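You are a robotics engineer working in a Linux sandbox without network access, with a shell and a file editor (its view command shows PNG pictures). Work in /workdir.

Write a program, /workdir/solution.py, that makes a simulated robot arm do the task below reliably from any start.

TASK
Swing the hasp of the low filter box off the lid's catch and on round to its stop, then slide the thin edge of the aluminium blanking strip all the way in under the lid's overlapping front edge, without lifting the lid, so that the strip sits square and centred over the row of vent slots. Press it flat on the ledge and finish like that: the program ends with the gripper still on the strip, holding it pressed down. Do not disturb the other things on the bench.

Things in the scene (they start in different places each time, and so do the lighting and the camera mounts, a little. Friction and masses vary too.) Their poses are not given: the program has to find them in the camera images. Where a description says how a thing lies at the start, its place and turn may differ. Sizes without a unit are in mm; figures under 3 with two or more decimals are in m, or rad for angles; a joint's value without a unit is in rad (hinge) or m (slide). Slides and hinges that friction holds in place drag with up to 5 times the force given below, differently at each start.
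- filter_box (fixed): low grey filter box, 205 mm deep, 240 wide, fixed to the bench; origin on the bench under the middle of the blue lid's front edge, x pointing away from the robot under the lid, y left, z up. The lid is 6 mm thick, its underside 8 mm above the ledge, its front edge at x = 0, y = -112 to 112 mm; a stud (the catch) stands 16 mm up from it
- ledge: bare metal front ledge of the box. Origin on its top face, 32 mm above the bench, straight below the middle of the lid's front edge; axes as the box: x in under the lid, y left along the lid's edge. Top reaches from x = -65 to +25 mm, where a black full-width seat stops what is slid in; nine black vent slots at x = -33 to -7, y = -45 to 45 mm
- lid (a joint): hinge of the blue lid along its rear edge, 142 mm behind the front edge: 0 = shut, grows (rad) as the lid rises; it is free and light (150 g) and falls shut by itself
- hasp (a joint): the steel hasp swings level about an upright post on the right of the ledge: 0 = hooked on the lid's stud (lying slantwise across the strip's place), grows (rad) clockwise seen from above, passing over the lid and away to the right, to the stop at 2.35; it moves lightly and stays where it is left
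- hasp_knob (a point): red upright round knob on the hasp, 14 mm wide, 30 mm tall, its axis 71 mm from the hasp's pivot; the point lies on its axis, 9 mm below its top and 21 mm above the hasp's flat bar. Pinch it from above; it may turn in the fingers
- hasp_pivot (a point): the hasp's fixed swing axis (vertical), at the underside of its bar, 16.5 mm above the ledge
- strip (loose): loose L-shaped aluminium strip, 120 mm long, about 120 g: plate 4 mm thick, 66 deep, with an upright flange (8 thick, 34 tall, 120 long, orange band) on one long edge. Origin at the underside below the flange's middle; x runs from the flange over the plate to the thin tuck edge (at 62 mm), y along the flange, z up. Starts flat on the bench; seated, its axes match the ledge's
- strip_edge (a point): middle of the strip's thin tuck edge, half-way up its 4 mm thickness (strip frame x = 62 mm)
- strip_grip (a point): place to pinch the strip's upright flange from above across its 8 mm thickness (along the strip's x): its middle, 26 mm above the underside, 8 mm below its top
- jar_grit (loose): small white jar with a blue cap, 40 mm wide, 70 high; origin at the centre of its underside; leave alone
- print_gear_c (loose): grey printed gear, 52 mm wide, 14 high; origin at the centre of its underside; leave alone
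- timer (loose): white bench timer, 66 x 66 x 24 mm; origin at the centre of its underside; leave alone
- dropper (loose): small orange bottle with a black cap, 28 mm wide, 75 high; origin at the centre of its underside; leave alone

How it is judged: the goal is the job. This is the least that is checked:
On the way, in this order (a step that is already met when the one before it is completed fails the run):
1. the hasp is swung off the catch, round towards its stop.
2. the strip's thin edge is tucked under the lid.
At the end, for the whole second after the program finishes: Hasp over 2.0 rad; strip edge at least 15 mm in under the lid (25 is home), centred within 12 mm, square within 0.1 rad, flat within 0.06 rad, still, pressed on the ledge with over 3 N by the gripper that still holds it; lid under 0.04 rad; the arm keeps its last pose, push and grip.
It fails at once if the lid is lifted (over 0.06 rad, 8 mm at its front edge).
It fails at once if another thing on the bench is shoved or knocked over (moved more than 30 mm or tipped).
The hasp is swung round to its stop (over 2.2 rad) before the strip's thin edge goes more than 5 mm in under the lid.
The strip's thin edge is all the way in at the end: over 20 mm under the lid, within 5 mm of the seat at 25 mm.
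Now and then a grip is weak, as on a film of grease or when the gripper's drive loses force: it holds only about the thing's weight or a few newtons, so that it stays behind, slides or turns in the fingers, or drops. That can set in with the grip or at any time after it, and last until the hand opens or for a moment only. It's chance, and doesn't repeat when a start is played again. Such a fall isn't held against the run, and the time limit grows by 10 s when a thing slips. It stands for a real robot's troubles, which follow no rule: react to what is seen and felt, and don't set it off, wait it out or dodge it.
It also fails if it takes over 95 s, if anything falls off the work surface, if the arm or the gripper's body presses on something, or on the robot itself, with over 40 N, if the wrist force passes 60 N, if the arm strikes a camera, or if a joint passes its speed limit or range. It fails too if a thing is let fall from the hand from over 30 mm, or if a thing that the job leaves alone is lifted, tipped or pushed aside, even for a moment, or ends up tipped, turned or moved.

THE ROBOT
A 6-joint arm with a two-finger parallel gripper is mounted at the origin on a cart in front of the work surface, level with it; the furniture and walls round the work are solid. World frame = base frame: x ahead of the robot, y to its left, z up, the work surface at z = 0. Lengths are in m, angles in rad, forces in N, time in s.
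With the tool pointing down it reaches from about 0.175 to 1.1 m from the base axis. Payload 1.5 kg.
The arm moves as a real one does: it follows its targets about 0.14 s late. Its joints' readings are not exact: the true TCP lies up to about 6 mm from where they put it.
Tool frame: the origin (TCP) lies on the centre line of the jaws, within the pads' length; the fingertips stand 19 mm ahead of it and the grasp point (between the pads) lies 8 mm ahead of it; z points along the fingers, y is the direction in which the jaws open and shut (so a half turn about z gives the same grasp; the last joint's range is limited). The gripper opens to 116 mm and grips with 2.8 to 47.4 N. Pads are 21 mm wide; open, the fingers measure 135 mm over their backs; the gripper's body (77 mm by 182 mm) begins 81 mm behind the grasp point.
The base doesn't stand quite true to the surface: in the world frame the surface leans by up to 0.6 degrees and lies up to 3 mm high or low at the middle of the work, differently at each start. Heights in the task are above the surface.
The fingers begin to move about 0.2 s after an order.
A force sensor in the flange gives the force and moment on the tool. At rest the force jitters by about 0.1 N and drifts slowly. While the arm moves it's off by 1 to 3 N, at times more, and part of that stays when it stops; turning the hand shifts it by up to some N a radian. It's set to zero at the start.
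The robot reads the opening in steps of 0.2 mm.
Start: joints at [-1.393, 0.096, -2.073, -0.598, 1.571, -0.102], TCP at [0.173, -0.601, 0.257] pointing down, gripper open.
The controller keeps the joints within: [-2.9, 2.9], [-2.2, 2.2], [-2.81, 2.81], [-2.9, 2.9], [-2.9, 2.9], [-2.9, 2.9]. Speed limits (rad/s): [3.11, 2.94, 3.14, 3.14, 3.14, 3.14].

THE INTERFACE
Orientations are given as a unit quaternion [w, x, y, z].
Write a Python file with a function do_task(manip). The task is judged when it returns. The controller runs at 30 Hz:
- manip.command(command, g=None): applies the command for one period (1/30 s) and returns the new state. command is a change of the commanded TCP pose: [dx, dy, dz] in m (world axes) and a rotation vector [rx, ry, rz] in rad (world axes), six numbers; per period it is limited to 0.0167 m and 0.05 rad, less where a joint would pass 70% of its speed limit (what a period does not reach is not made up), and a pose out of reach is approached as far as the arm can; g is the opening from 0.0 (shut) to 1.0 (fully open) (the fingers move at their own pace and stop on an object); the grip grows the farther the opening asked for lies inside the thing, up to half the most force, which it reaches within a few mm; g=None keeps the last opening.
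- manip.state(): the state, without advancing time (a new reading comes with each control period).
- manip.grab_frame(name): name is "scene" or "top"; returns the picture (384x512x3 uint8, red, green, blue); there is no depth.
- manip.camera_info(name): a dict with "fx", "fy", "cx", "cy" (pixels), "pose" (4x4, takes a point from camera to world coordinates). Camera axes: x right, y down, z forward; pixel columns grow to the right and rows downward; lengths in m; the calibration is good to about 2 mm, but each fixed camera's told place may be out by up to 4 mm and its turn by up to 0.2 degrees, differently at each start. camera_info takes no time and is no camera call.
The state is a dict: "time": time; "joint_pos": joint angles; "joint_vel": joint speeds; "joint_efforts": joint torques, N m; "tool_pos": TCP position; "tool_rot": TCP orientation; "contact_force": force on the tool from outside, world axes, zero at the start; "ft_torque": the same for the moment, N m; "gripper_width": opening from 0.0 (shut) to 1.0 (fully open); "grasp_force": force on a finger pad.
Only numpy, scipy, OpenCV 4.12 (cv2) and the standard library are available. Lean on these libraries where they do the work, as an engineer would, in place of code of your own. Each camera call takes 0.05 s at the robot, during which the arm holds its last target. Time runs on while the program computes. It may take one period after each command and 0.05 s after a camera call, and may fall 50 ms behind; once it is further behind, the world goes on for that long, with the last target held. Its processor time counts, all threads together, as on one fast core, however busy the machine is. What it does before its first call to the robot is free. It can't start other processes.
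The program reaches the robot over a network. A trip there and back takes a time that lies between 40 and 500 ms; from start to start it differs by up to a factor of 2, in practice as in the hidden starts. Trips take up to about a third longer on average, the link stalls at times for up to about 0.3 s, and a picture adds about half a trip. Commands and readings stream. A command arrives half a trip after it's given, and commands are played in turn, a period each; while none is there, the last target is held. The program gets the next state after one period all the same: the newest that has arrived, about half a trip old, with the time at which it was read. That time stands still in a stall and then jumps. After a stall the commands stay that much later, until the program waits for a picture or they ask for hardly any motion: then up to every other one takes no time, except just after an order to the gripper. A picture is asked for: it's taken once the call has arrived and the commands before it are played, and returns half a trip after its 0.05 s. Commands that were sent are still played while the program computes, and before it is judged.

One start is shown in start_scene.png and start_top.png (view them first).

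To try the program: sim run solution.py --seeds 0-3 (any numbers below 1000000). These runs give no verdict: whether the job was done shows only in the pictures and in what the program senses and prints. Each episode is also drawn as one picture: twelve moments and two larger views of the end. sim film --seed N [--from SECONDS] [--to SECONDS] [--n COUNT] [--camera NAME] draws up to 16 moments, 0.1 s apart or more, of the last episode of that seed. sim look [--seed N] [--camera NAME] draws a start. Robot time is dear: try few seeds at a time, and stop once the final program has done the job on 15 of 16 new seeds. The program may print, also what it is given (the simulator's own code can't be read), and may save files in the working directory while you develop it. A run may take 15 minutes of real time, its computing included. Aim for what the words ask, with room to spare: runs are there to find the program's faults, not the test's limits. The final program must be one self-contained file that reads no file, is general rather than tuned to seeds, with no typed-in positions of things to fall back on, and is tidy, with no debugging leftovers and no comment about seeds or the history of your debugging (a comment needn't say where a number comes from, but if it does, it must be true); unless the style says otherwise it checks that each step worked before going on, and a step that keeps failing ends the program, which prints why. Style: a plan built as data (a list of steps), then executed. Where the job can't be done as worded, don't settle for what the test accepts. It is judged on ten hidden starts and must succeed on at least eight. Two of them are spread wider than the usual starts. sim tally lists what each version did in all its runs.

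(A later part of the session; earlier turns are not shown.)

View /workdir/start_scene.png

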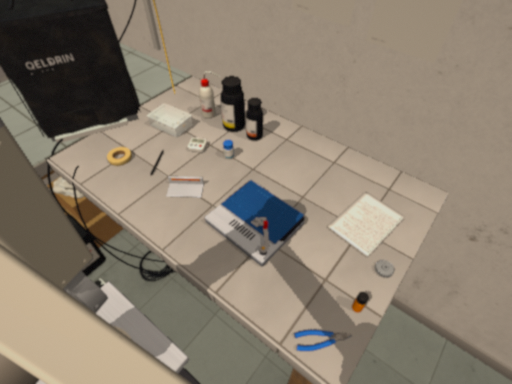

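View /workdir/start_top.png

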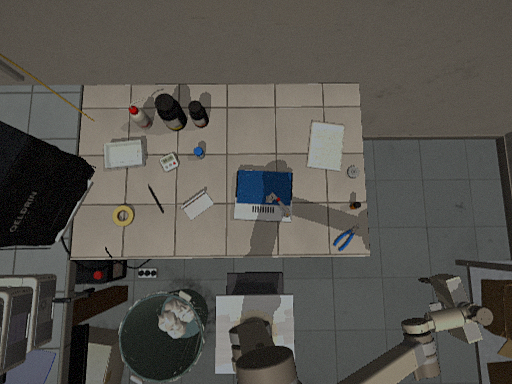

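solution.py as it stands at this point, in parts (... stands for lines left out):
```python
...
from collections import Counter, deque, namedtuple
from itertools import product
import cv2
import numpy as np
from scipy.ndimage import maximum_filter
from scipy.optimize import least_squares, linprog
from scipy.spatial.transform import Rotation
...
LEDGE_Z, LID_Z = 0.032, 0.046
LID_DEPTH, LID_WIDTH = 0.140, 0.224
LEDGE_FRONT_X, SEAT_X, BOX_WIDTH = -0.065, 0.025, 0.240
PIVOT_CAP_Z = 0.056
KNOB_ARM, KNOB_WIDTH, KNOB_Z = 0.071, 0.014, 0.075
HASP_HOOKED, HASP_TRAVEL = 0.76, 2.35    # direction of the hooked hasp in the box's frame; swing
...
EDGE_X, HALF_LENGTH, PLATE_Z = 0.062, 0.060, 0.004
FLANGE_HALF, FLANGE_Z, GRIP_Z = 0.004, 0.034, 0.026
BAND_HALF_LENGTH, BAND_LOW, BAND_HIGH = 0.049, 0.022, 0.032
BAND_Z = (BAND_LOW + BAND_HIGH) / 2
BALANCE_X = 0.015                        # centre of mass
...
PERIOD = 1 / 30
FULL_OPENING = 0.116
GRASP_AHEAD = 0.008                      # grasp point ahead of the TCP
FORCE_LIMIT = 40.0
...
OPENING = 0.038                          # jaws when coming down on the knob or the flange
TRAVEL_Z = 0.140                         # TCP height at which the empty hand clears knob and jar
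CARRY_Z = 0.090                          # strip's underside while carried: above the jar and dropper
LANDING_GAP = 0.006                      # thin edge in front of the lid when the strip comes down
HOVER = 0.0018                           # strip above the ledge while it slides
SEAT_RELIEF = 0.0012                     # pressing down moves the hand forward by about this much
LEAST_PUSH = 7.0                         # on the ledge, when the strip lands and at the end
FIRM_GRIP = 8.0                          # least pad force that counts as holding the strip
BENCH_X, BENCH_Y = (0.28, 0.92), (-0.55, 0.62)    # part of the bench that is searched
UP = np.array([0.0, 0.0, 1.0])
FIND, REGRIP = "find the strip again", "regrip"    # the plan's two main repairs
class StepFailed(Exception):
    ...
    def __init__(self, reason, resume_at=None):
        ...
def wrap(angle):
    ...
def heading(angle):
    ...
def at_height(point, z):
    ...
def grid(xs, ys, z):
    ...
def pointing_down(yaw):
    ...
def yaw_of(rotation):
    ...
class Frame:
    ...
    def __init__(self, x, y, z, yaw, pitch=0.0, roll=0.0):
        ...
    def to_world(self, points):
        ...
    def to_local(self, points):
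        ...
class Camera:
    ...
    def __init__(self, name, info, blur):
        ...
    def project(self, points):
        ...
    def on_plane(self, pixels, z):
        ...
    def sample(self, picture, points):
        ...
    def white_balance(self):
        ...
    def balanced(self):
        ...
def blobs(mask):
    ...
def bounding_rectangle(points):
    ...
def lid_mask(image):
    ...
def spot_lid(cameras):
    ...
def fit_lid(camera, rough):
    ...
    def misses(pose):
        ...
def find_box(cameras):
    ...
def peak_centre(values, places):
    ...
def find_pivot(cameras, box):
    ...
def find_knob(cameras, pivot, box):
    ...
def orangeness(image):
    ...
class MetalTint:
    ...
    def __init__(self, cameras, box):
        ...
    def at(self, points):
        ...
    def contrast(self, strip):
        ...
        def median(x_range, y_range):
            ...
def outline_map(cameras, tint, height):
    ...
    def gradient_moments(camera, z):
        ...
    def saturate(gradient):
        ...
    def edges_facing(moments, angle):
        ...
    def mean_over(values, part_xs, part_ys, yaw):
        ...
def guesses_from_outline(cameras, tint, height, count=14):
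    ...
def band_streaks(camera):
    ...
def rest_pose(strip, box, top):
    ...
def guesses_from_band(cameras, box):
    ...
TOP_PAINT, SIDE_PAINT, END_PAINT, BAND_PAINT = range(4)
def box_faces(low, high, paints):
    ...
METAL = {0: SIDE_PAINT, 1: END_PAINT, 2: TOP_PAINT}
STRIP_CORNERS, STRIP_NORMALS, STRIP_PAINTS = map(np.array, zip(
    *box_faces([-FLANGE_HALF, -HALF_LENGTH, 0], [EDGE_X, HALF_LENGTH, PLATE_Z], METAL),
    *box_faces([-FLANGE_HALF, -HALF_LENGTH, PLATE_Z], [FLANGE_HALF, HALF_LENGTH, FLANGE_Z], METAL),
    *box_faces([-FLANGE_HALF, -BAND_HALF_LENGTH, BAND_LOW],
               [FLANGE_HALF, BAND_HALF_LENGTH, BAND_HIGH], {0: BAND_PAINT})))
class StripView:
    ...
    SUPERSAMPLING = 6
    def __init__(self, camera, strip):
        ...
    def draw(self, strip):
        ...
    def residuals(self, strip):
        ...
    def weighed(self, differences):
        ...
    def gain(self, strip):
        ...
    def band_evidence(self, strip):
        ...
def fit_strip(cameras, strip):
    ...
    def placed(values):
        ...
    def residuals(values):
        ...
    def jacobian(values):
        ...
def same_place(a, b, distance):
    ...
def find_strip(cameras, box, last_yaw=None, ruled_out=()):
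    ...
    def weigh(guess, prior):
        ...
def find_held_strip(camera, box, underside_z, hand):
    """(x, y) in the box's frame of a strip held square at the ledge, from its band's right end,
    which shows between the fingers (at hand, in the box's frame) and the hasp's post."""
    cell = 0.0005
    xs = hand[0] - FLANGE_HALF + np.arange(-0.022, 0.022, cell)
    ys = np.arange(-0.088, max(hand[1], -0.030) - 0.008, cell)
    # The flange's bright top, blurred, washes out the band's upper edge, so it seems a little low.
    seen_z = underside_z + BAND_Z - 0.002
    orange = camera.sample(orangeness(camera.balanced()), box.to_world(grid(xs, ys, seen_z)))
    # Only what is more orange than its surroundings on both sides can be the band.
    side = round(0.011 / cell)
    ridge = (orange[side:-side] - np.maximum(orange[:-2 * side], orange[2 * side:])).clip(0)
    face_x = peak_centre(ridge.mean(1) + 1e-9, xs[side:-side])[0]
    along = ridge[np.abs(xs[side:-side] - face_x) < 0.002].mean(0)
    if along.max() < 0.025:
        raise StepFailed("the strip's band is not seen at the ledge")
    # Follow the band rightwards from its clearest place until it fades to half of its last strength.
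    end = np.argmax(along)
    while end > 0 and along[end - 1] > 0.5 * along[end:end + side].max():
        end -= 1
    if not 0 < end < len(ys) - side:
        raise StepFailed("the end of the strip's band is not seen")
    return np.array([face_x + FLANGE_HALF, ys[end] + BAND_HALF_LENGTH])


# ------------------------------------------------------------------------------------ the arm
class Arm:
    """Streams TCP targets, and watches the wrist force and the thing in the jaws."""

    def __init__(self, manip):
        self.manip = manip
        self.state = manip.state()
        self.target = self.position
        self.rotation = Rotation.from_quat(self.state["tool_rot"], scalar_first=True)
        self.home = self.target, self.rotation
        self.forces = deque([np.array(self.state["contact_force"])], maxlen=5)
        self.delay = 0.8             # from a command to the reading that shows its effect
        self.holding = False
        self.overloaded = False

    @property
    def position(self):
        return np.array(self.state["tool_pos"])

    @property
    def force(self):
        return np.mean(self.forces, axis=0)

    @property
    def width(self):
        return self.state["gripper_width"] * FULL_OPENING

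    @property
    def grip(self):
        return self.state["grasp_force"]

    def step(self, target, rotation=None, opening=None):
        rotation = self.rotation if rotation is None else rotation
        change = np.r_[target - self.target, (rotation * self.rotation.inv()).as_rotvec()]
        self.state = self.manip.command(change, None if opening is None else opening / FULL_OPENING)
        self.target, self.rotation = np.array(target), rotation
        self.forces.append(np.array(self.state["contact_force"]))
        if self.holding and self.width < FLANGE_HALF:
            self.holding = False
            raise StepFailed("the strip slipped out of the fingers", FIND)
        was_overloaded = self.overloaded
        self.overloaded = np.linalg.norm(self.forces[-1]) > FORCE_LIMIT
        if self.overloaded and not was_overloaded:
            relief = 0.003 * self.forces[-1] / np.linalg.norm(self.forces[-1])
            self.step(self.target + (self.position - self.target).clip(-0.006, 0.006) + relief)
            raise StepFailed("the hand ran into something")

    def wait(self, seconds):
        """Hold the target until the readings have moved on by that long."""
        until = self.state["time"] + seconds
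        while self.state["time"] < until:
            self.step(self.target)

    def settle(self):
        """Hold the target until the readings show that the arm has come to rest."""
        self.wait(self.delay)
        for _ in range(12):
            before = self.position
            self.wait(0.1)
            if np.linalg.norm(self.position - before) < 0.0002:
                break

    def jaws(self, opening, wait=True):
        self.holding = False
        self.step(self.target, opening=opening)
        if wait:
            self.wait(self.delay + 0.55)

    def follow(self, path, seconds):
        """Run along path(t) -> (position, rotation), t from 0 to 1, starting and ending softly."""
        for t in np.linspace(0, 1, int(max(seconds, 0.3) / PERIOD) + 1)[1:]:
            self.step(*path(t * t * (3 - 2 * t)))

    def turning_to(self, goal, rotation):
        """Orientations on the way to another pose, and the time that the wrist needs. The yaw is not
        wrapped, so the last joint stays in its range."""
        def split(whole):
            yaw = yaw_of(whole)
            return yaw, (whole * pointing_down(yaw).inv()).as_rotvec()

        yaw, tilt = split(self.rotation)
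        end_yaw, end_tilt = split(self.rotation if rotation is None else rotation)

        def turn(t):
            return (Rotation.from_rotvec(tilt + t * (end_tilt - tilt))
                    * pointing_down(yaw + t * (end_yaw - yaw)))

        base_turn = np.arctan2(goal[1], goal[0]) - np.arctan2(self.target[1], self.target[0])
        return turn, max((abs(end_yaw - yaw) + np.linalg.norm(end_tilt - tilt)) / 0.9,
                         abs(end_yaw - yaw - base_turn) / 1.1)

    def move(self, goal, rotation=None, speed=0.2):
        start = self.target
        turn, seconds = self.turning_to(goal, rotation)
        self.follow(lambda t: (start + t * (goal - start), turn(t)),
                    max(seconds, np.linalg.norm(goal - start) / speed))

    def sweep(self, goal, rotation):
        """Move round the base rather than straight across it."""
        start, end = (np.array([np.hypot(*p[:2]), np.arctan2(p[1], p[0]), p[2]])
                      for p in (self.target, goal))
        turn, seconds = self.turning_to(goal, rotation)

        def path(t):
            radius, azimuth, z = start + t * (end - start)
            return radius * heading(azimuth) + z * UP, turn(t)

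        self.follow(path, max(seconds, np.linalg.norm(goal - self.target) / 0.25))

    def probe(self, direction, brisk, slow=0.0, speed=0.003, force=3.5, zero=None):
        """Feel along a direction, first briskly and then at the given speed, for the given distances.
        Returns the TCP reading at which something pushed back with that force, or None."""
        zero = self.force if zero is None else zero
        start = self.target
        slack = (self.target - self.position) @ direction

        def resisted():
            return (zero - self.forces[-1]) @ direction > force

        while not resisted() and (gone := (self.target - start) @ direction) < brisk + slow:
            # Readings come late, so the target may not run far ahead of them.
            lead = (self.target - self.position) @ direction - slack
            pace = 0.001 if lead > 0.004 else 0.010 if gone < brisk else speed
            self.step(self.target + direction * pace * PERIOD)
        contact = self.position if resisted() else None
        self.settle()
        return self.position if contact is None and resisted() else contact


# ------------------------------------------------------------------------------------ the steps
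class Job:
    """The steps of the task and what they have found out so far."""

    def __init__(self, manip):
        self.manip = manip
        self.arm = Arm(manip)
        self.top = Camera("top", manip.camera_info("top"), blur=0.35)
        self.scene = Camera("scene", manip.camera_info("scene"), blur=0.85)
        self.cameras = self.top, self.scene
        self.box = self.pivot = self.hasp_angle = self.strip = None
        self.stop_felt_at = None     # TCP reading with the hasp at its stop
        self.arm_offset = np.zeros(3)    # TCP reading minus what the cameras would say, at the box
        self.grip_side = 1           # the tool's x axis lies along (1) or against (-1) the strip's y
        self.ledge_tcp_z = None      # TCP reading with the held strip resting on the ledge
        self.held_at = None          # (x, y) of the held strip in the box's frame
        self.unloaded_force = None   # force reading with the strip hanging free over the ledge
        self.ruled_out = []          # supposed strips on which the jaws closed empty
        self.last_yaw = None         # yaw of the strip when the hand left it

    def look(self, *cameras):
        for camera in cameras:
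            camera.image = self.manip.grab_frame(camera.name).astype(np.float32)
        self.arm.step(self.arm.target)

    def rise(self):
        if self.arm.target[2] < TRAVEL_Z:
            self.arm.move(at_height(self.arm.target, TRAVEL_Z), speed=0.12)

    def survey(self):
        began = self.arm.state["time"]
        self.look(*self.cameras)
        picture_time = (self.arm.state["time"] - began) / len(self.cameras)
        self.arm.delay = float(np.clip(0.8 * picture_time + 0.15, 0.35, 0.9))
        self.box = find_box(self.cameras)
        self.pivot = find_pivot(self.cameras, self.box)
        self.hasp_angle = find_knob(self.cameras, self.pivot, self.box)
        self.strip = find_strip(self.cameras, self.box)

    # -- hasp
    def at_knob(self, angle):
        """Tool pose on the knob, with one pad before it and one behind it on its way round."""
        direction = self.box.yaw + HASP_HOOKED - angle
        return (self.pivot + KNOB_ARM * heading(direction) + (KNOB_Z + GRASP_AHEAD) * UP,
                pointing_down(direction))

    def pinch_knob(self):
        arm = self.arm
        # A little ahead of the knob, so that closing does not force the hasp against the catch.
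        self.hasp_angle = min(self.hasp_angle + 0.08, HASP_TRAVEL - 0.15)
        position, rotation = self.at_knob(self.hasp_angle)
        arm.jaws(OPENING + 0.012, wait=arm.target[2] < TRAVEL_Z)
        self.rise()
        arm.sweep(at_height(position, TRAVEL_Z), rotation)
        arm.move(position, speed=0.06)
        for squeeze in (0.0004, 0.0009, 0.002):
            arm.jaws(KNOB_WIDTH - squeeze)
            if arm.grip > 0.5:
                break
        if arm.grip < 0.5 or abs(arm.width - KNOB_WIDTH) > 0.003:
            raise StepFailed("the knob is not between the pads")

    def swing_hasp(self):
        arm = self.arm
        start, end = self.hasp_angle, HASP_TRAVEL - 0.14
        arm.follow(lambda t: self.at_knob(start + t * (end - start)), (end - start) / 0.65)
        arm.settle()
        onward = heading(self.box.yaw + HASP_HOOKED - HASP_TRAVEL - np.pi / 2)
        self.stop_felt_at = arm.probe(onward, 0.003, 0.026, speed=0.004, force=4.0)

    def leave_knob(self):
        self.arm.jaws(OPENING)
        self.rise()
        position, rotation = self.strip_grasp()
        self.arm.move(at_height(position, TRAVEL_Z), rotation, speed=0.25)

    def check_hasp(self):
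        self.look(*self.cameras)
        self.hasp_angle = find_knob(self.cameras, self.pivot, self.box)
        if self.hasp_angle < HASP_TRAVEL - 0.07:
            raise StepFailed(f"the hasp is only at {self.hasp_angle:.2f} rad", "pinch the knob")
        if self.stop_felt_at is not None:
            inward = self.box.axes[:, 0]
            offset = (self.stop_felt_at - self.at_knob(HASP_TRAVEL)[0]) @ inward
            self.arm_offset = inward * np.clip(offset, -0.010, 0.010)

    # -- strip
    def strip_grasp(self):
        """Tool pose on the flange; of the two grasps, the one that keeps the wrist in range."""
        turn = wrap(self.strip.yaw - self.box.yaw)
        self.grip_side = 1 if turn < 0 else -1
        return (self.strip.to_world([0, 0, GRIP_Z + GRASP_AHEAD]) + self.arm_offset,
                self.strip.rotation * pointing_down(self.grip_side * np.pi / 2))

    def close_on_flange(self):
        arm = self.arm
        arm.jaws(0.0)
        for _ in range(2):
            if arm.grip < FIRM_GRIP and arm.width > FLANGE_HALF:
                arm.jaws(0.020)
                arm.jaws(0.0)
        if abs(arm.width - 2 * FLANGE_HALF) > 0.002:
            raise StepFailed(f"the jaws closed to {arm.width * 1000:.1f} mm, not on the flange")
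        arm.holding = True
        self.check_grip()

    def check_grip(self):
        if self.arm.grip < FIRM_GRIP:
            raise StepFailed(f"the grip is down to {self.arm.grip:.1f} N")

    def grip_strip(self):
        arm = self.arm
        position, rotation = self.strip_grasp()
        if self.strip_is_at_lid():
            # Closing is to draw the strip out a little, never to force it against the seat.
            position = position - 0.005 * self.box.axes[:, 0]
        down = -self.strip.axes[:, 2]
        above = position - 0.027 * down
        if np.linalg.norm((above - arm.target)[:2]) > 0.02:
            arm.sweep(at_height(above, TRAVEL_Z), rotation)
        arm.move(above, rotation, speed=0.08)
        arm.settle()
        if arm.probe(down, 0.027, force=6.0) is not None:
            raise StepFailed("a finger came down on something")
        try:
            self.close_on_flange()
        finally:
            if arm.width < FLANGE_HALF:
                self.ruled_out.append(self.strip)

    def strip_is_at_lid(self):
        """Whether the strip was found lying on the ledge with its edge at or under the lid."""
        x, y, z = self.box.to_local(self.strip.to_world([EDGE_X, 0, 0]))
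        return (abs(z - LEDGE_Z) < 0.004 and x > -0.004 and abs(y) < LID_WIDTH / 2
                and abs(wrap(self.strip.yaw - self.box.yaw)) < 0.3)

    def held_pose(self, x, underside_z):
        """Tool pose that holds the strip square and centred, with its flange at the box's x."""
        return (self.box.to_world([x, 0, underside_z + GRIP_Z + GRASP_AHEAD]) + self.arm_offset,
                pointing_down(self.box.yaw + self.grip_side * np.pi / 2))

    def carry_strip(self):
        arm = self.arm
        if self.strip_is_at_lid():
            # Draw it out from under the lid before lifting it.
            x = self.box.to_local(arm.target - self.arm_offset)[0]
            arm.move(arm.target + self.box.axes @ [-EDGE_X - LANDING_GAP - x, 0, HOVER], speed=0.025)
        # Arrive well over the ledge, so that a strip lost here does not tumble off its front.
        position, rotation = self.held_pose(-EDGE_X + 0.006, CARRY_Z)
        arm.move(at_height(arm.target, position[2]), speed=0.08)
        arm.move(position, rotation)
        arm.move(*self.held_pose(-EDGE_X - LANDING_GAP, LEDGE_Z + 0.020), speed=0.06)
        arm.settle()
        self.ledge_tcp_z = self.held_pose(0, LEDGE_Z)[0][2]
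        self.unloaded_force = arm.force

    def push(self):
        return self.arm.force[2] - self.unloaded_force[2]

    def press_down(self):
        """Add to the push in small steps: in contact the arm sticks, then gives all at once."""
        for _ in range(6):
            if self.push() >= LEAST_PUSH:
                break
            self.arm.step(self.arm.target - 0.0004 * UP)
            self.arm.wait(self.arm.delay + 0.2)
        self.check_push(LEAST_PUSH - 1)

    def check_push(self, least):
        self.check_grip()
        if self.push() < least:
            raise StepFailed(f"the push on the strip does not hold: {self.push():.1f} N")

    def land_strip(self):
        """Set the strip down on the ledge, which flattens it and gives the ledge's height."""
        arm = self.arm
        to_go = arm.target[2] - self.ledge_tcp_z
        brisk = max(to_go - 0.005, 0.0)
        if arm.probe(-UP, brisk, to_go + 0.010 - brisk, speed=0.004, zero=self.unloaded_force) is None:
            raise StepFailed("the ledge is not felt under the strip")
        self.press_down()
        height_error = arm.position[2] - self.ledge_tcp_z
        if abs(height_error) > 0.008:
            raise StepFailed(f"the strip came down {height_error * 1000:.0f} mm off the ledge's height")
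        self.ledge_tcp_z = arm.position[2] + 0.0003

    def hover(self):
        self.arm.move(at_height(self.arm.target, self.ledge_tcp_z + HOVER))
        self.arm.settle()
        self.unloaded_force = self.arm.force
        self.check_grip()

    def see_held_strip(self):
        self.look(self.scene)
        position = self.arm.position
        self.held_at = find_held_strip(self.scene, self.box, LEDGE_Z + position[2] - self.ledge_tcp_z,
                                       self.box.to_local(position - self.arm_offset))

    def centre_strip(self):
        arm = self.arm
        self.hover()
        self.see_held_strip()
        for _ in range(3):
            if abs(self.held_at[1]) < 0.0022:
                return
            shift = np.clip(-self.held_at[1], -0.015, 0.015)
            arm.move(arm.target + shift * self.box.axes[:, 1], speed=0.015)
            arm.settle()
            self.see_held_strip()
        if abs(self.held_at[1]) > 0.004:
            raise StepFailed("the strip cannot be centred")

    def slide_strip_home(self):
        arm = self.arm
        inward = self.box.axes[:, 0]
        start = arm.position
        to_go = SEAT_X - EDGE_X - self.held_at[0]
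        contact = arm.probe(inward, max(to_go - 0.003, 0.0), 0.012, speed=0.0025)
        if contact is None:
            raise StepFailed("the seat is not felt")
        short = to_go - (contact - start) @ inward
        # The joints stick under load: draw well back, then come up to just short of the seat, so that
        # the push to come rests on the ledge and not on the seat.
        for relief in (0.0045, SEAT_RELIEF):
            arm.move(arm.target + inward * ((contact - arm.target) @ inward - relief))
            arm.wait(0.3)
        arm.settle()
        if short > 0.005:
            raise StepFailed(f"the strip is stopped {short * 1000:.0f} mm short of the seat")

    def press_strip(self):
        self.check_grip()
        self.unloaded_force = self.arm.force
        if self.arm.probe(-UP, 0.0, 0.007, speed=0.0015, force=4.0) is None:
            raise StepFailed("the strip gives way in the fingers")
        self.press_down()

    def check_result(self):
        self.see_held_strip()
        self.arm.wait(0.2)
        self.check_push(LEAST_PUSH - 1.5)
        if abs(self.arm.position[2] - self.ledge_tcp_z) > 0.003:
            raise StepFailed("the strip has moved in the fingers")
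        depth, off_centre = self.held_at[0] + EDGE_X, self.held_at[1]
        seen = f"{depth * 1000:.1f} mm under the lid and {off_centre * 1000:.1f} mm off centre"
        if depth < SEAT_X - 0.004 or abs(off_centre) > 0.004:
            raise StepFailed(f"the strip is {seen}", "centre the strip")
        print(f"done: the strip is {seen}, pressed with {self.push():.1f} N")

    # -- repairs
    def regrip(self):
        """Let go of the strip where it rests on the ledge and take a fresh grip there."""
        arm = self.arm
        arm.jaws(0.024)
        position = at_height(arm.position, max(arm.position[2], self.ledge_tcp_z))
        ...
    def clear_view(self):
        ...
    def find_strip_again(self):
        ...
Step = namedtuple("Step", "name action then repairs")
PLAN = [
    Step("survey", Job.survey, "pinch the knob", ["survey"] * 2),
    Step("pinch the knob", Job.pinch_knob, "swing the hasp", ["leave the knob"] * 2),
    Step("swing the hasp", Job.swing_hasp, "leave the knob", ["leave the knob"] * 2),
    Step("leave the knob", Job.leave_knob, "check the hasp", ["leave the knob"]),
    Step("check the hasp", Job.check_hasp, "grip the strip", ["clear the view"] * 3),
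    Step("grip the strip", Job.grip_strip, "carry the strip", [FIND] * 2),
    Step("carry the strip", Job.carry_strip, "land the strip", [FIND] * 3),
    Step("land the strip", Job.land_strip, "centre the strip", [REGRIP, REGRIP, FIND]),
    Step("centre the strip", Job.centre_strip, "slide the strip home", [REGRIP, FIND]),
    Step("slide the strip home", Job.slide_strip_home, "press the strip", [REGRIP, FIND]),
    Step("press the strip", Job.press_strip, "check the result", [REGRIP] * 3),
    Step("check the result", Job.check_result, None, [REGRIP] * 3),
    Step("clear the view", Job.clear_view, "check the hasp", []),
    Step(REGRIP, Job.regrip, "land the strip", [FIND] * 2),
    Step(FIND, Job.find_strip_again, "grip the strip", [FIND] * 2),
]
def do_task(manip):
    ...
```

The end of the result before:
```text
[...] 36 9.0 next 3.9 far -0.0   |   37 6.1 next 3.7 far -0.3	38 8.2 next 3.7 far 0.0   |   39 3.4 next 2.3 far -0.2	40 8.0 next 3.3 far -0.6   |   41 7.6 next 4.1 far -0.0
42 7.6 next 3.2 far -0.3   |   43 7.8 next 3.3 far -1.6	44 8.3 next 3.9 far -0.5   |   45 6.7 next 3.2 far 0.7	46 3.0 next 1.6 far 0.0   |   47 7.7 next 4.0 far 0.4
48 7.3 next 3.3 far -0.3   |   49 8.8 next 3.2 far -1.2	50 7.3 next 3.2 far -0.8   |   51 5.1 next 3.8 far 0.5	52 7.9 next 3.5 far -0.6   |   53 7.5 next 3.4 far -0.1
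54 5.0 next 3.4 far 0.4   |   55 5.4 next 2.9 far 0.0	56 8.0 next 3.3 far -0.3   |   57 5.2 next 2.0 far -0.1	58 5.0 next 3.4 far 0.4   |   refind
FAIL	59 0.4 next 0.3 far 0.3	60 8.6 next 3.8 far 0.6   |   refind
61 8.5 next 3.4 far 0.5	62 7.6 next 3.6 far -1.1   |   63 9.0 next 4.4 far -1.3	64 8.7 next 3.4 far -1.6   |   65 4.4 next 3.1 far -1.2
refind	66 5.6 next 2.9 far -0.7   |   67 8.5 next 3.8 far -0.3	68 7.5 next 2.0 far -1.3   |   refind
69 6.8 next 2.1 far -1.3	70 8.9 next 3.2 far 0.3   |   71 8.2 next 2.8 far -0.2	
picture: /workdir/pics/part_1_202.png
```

```bash
cd /workdir; cat > e14.py <<'E'
exec(open('ed.py').read())
rep('''            raise StepFailed(f"the strip is stopped {short * 1000:.0f} mm short of the seat")
''','''            raise StepFailed(f"the strip is stopped {short * 1000:.0f} mm short of the seat")
        self.seat_felt_at = contact
''')
rep("        self.arm_offset = np.zeros(3) ","        self.seat_felt_at = None     # TCP reading with the strip against the seat\n        self.arm_offset = np.zeros(3) ")
between("        depth, off_centre = self.held_at","    # -- repairs",'''        seen_depth, off_centre = self.held_at[0] + EDGE_X, self.held_at[1]
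        felt_depth = SEAT_X + (self.arm.position - self.seat_felt_at) @ self.box.axes[:, 0]
        found = (f"{felt_depth * 1000:.1f} mm under the lid by touch ({seen_depth * 1000:.1f} by camera) "
                 f"and {off_centre * 1000:.1f} mm off centre")
        if felt_depth < SEAT_X - 0.0025 or seen_depth < SEAT_X - 0.005 or abs(off_centre) > 0.004:
            raise StepFailed(f"the strip is {found}", "centre the strip")
        print(f"done: hasp at {self.hasp_angle:.2f} rad; strip {found}, pressed with {self.push():.1f} N")

''')
open('solution.py','w').write(s)
E
python3 e14.py; sim run solution.py --seeds 300-303 | grep -v "drawn\|printed"; sim run solution.py --seeds 304-307 | grep -v "drawn\|printed"
```

```text
seed 300: ran (49.99 s, 1.14 s of it while the program computed)
  peaks (forces smoothed over 0.04 s; joint_speed as a share of its limit): {'wrist_N': 30.0, 'joint_speed': 0.49}
    done: hasp at 2.35 rad; strip 24.7 mm under the lid by touch (24.8 by camera) and 0.5 mm off centre, pressed with 16.5 N
seed 301: ran (51.42 s, 1.09 s of it while the program computed)
  peaks (forces smoothed over 0.04 s; joint_speed as a share of its limit): {'wrist_N': 24.63, 'joint_speed': 0.52}
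    done: hasp at 2.34 rad; strip 24.9 mm under the lid by touch (26.6 by camera) and 0.0 mm off centre, pressed with 12.9 N
seed 302: ran (50.05 s, 1.11 s of it while the program computed)
  peaks (forces smoothed over 0.04 s; joint_speed as a share of its limit): {'wrist_N': 23.3, 'joint_speed': 0.5}
    done: hasp at 2.36 rad; strip 24.5 mm under the lid by touch (24.5 by camera) and -2.0 mm off centre, pressed with 7.3 N
seed 303: ran (51.06 s, 1.02 s of it while the program computed)
  peaks (forces smoothed over 0.04 s; joint_speed as a share of its limit): {'wrist_N': 22.87, 'joint_speed': 0.31}
    done: hasp at 2.36 rad; strip 24.7 mm under the lid by touch (25.1 by camera) and 0.0 mm off centre, pressed with 10.7 N
4 run
seed 304: ran (55.7 s, 1.0 s of it while the program computed)
  peaks (forces smoothed over 0.04 s; joint_speed as a share of its limit): {'wrist_N': 29.46, 'joint_speed': 0.51}
    done: hasp at 2.35 rad; strip 24.8 mm under the lid by touch (25.2 by camera) and -1.0 mm off centre, pressed with 26.0 N
seed 305: ran (50.46 s, 0.94 s of it while the program computed)
  peaks (forces smoothed over 0.04 s; joint_speed as a share of its limit): {'wrist_N': 23.63, 'joint_speed': 0.41}
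    done: hasp at 2.35 rad; strip 24.6 mm under the lid by touch (25.3 by camera) and -1.0 mm off centre, pressed with 8.7 N
seed 306: ran (51.03 s, 0.97 s of it while the program computed)
  peaks (forces smoothed over 0.04 s; joint_speed as a share of its limit): {'wrist_N': 22.71, 'joint_speed': 0.53}
    done: hasp at 2.35 rad; strip 24.8 mm under the lid by touch (25.7 by camera) and -0.5 mm off centre, pressed with 8.4 N
seed 307: ran (46.58 s, 0.99 s of it while the program computed)
  peaks (forces smoothed over 0.04 s; joint_speed as a share of its limit): {'wrist_N': 21.22, 'joint_speed': 0.28}
    done: hasp at 2.35 rad; strip 24.8 mm under the lid by touch (26.2 by camera) and 2.0 mm off centre, pressed with 11.2 N
4 run
```

```bash
cd /workdir; sim run solution.py --seeds 308-311 | grep -v "drawn\|printed"; sim run solution.py --seeds 312-315 | grep -v "drawn\|printed"; sim tally | tail -8; python3 - <<'E'
import cv2,glob,numpy as np
T=[]
for s in range(300,316):
    im=cv2.imread(glob.glob(f'/workdir/pics/film_*_{s}.png')[0]);t=cv2.resize(im[830:1030,800:1050],None,fx=2,fy=2,interpolation=cv2.INTER_CUBIC);cv2.putText(t,str(s),(5,20),0,.7,(0,0,255),2);T.append(t)
cv2.imwrite('/workdir/pics/a.png',np.vstack([np.hstack(T[i:i+4]) for i in range(0,16,4)]))
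E
```

View /workdir/pics/a.png

```text
seed 308: ran (54.14 s, 1.11 s of it while the program computed)
  peaks (forces smoothed over 0.04 s; joint_speed as a share of its limit): {'wrist_N': 24.19, 'joint_speed': 0.54}
    done: hasp at 2.35 rad; strip 24.6 mm under the lid by touch (24.5 by camera) and -3.0 mm off centre, pressed with 15.2 N
seed 309: ran (49.41 s, 0.83 s of it while the program computed)
  peaks (forces smoothed over 0.04 s; joint_speed as a share of its limit): {'wrist_N': 24.29, 'joint_speed': 0.31}
    done: hasp at 2.35 rad; strip 24.7 mm under the lid by touch (24.5 by camera) and -2.5 mm off centre, pressed with 9.5 N
seed 310: ran (45.78 s, 1.08 s of it while the program computed)
  peaks (forces smoothed over 0.04 s; joint_speed as a share of its limit): {'wrist_N': 19.91, 'joint_speed': 0.53}
    done: hasp at 2.36 rad; strip 24.6 mm under the lid by touch (25.8 by camera) and 0.0 mm off centre, pressed with 10.2 N
seed 311: ran (47.86 s, 1.02 s of it while the program computed)
  peaks (forces smoothed over 0.04 s; joint_speed as a share of its limit): {'wrist_N': 21.7, 'joint_speed': 0.27}
    done: hasp at 2.34 rad; strip 24.7 mm under the lid by touch (23.6 by camera) and -0.5 mm off centre, pressed with 9.2 N
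4 run
seed 312: ran (65.4 s, 1.2 s of it while the program computed)
  peaks (forces smoothed over 0.04 s; joint_speed as a share of its limit): {'wrist_N': 17.78, 'joint_speed': 0.54}
    44.9 s: 'check the result' failed: the strip is 24.8 mm under the lid by touch (25.1 by camera) and 22.0 mm off centre
    53.6 s: 'check the result' failed: the strip is 24.8 mm under the lid by touch (25.1 by camera) and 22.0 mm off centre
    done: hasp at 2.35 rad; strip 24.8 mm under the lid by touch (25.2 by camera) and 0.0 mm off centre, pressed with 14.3 N
seed 313: ran (52.33 s, 1.0 s of it while the program computed)
  peaks (forces smoothed over 0.04 s; joint_speed as a share of its limit): {'wrist_N': 26.51, 'joint_speed': 0.27}
    done: hasp at 2.35 rad; strip 24.5 mm under the lid by touch (24.5 by camera) and 1.0 mm off centre, pressed with 9.1 N
seed 314: ran (48.28 s, 0.91 s of it while the program computed)
  peaks (forces smoothed over 0.04 s; joint_speed as a share of its limit): {'wrist_N': 19.0, 'joint_speed': 0.27}
    done: hasp at 2.35 rad; strip 24.8 mm under the lid by touch (25.3 by camera) and -1.5 mm off centre, pressed with 7.9 N
seed 315: ran (55.78 s, 1.07 s of it while the program computed)
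  peaks (forces smoothed over 0.04 s; joint_speed as a share of its limit): {'wrist_N': 28.44, 'joint_speed': 0.52}
    36.1 s: 'land the strip' failed: the push on the strip does not hold: 4.0 N
    done: hasp at 2.35 rad; strip 24.7 mm under the lid by touch (24.2 by camera) and -0.5 mm off centre, pressed with 12.3 N
4 run
version 7, devB.py: 1 runs, on seeds 11; peak wrist force 64 N, highest fall 5 mm, largest shift of a thing to be left alone 1 mm
version 8, dev.py: 4 runs, on seeds 20-23; peak wrist force 28 N, highest fall 0 mm, largest shift of a thing to be left alone 1 mm
version 9, grab.py: 40 runs, on seeds 100-139; peak wrist force 0 N, highest fall 0 mm, largest shift of a thing to be left alone 1 mm
version 10, devC.py: 1 runs, on seeds 22; peak wrist force 28 N, highest fall 1 mm, largest shift of a thing to be left alone 1 mm
version 11, devD.py: 1 runs, on seeds 9; peak wrist force 23 N, highest fall 4 mm, largest shift of a thing to be left alone 1 mm
version 12, devC.py: 1 runs, on seeds 22; peak wrist force 28 N, highest fall 1 mm, largest shift of a thing to be left alone 1 mm
version 13, solution.py: 4 runs, on seeds 200-203; peak wrist force 28 N, highest fall 0 mm, largest shift of a thing to be left alone 1 mm
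version 14, solution.py as it stands: 16 runs, on seeds 300-315; peak wrist force 30 N, highest fall 0 mm, largest shift of a thing to be left alone 1 mm
```

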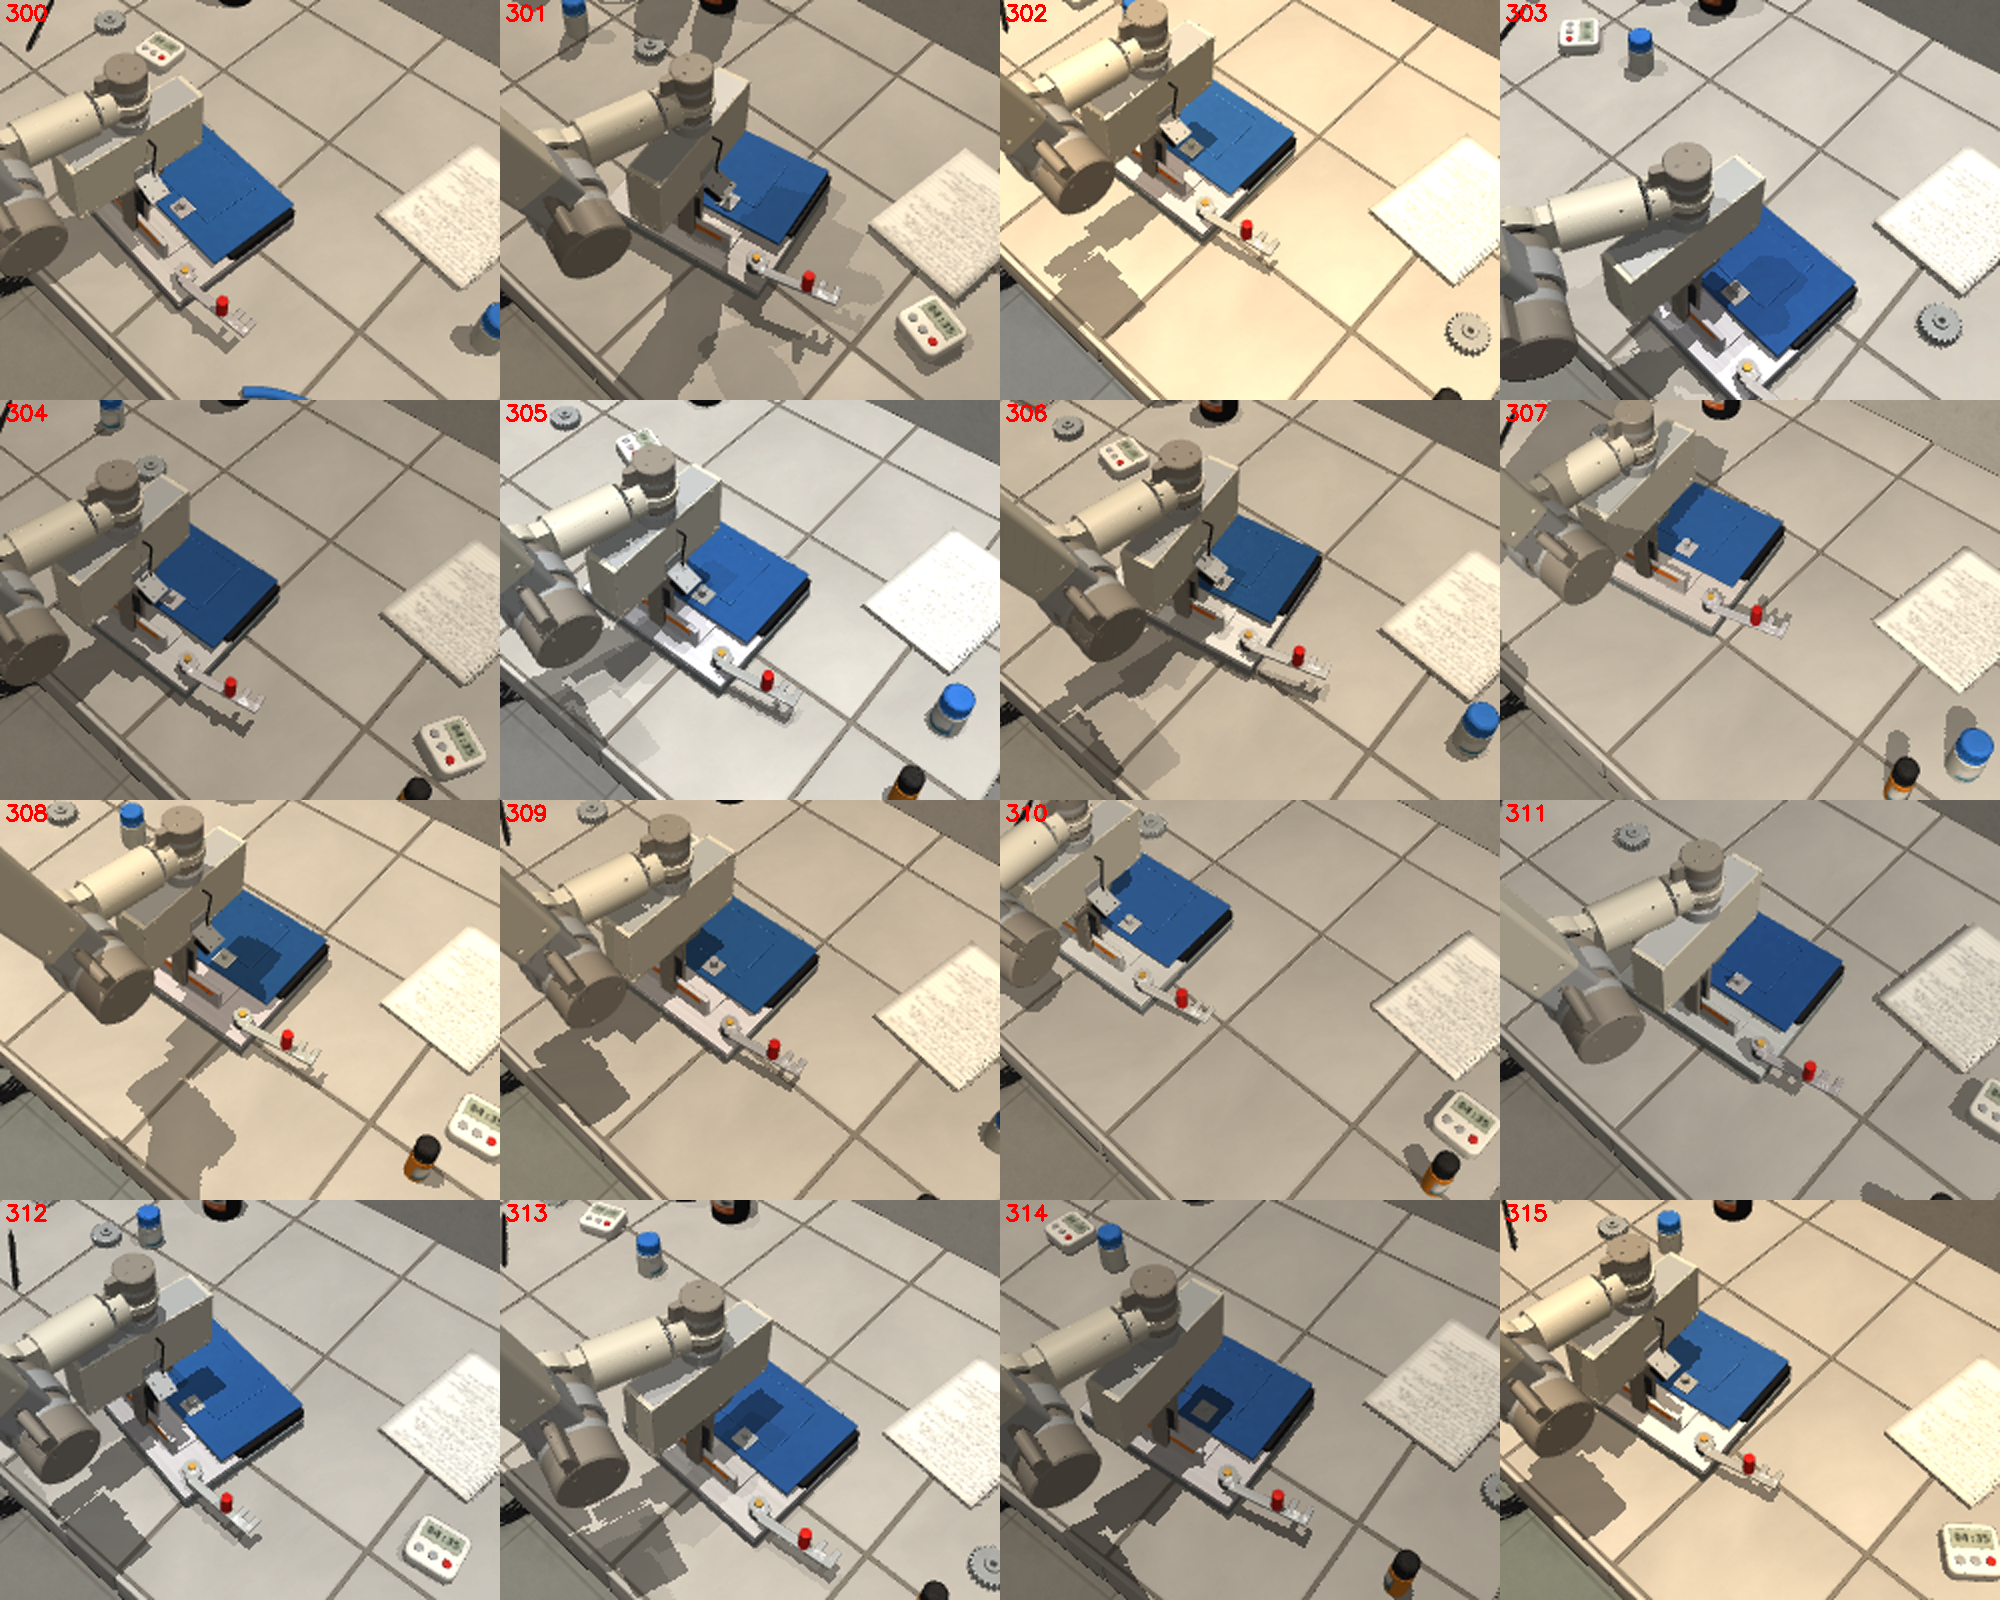

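```bash
cd /workdir; sim film --seed 312 --from 44 --to 65 --n 4 --camera scene; python3 - <<'E'
import cv2,glob,numpy as np
T=[]
for s,(y,x) in((312,(890,850)),(300,(890,850)),(315,(880,855))):
    im=cv2.imread(glob.glob(f'/workdir/pics/film_*_{s}.png')[0]);t=cv2.resize(im[y:y+100,x-10:x+80],None,fx=7,fy=7,interpolation=cv2.INTER_CUBIC);cv2.putText(t,str(s),(5,20),0,.7,(0,0,255),2);T.append(t)
cv2.imwrite('/workdir/pics/a.png',np.hstack(T))
E
mkdir -p dev; for f in *.py; do [ $f = solution.py ] || mv $f dev/; done; grep -n -i "open(\|seed\|pickle\|debug" solution.py; ls
```

View /workdir/pics/a.png

```text
picture: /workdir/pics/part_2_312.png
data
dev
pics
solution.py
start_scene.png
start_top.png
```

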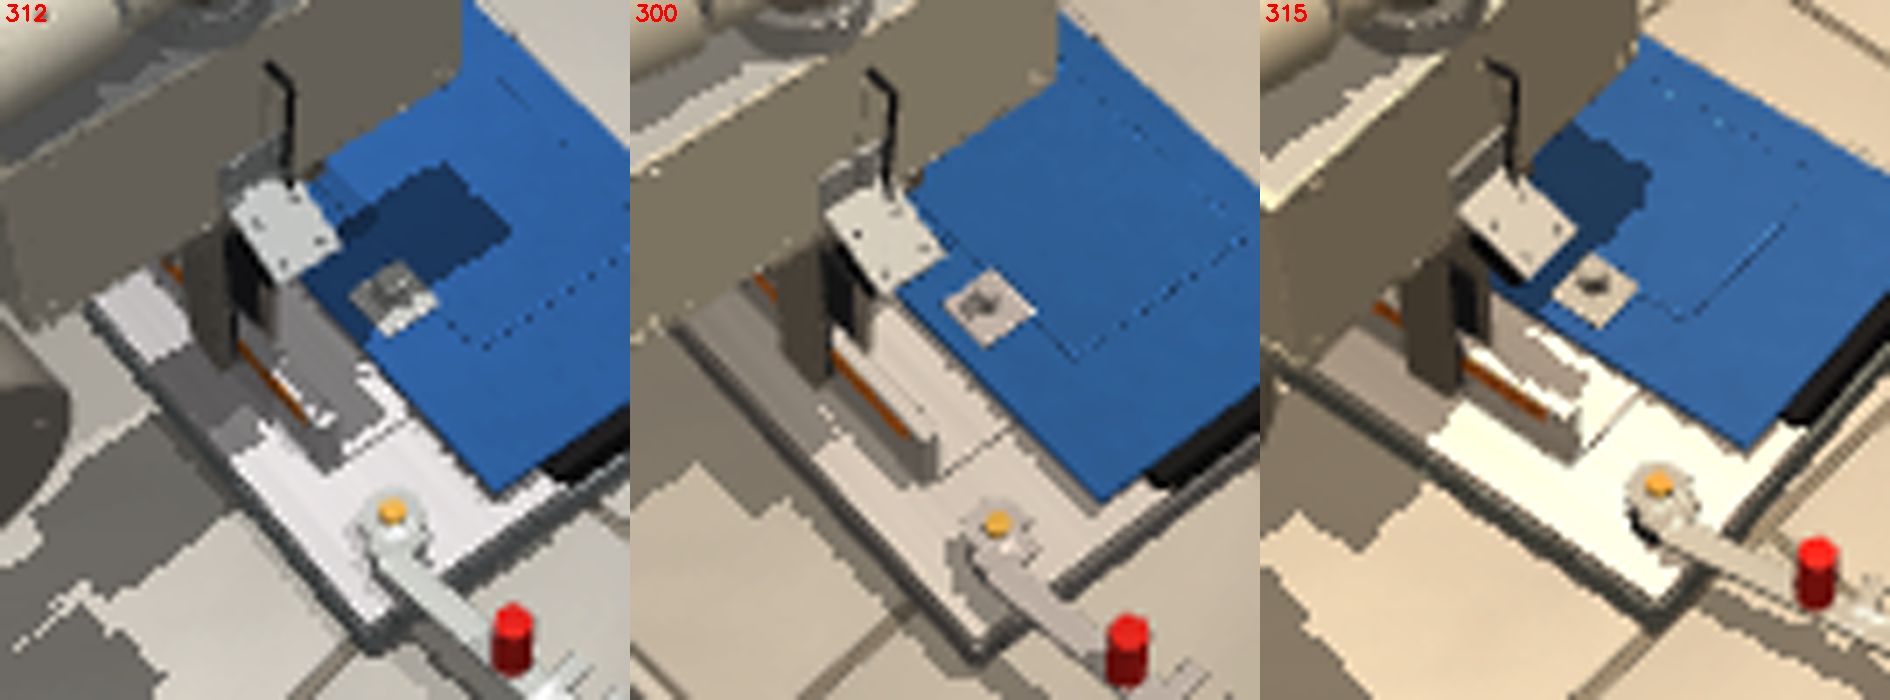

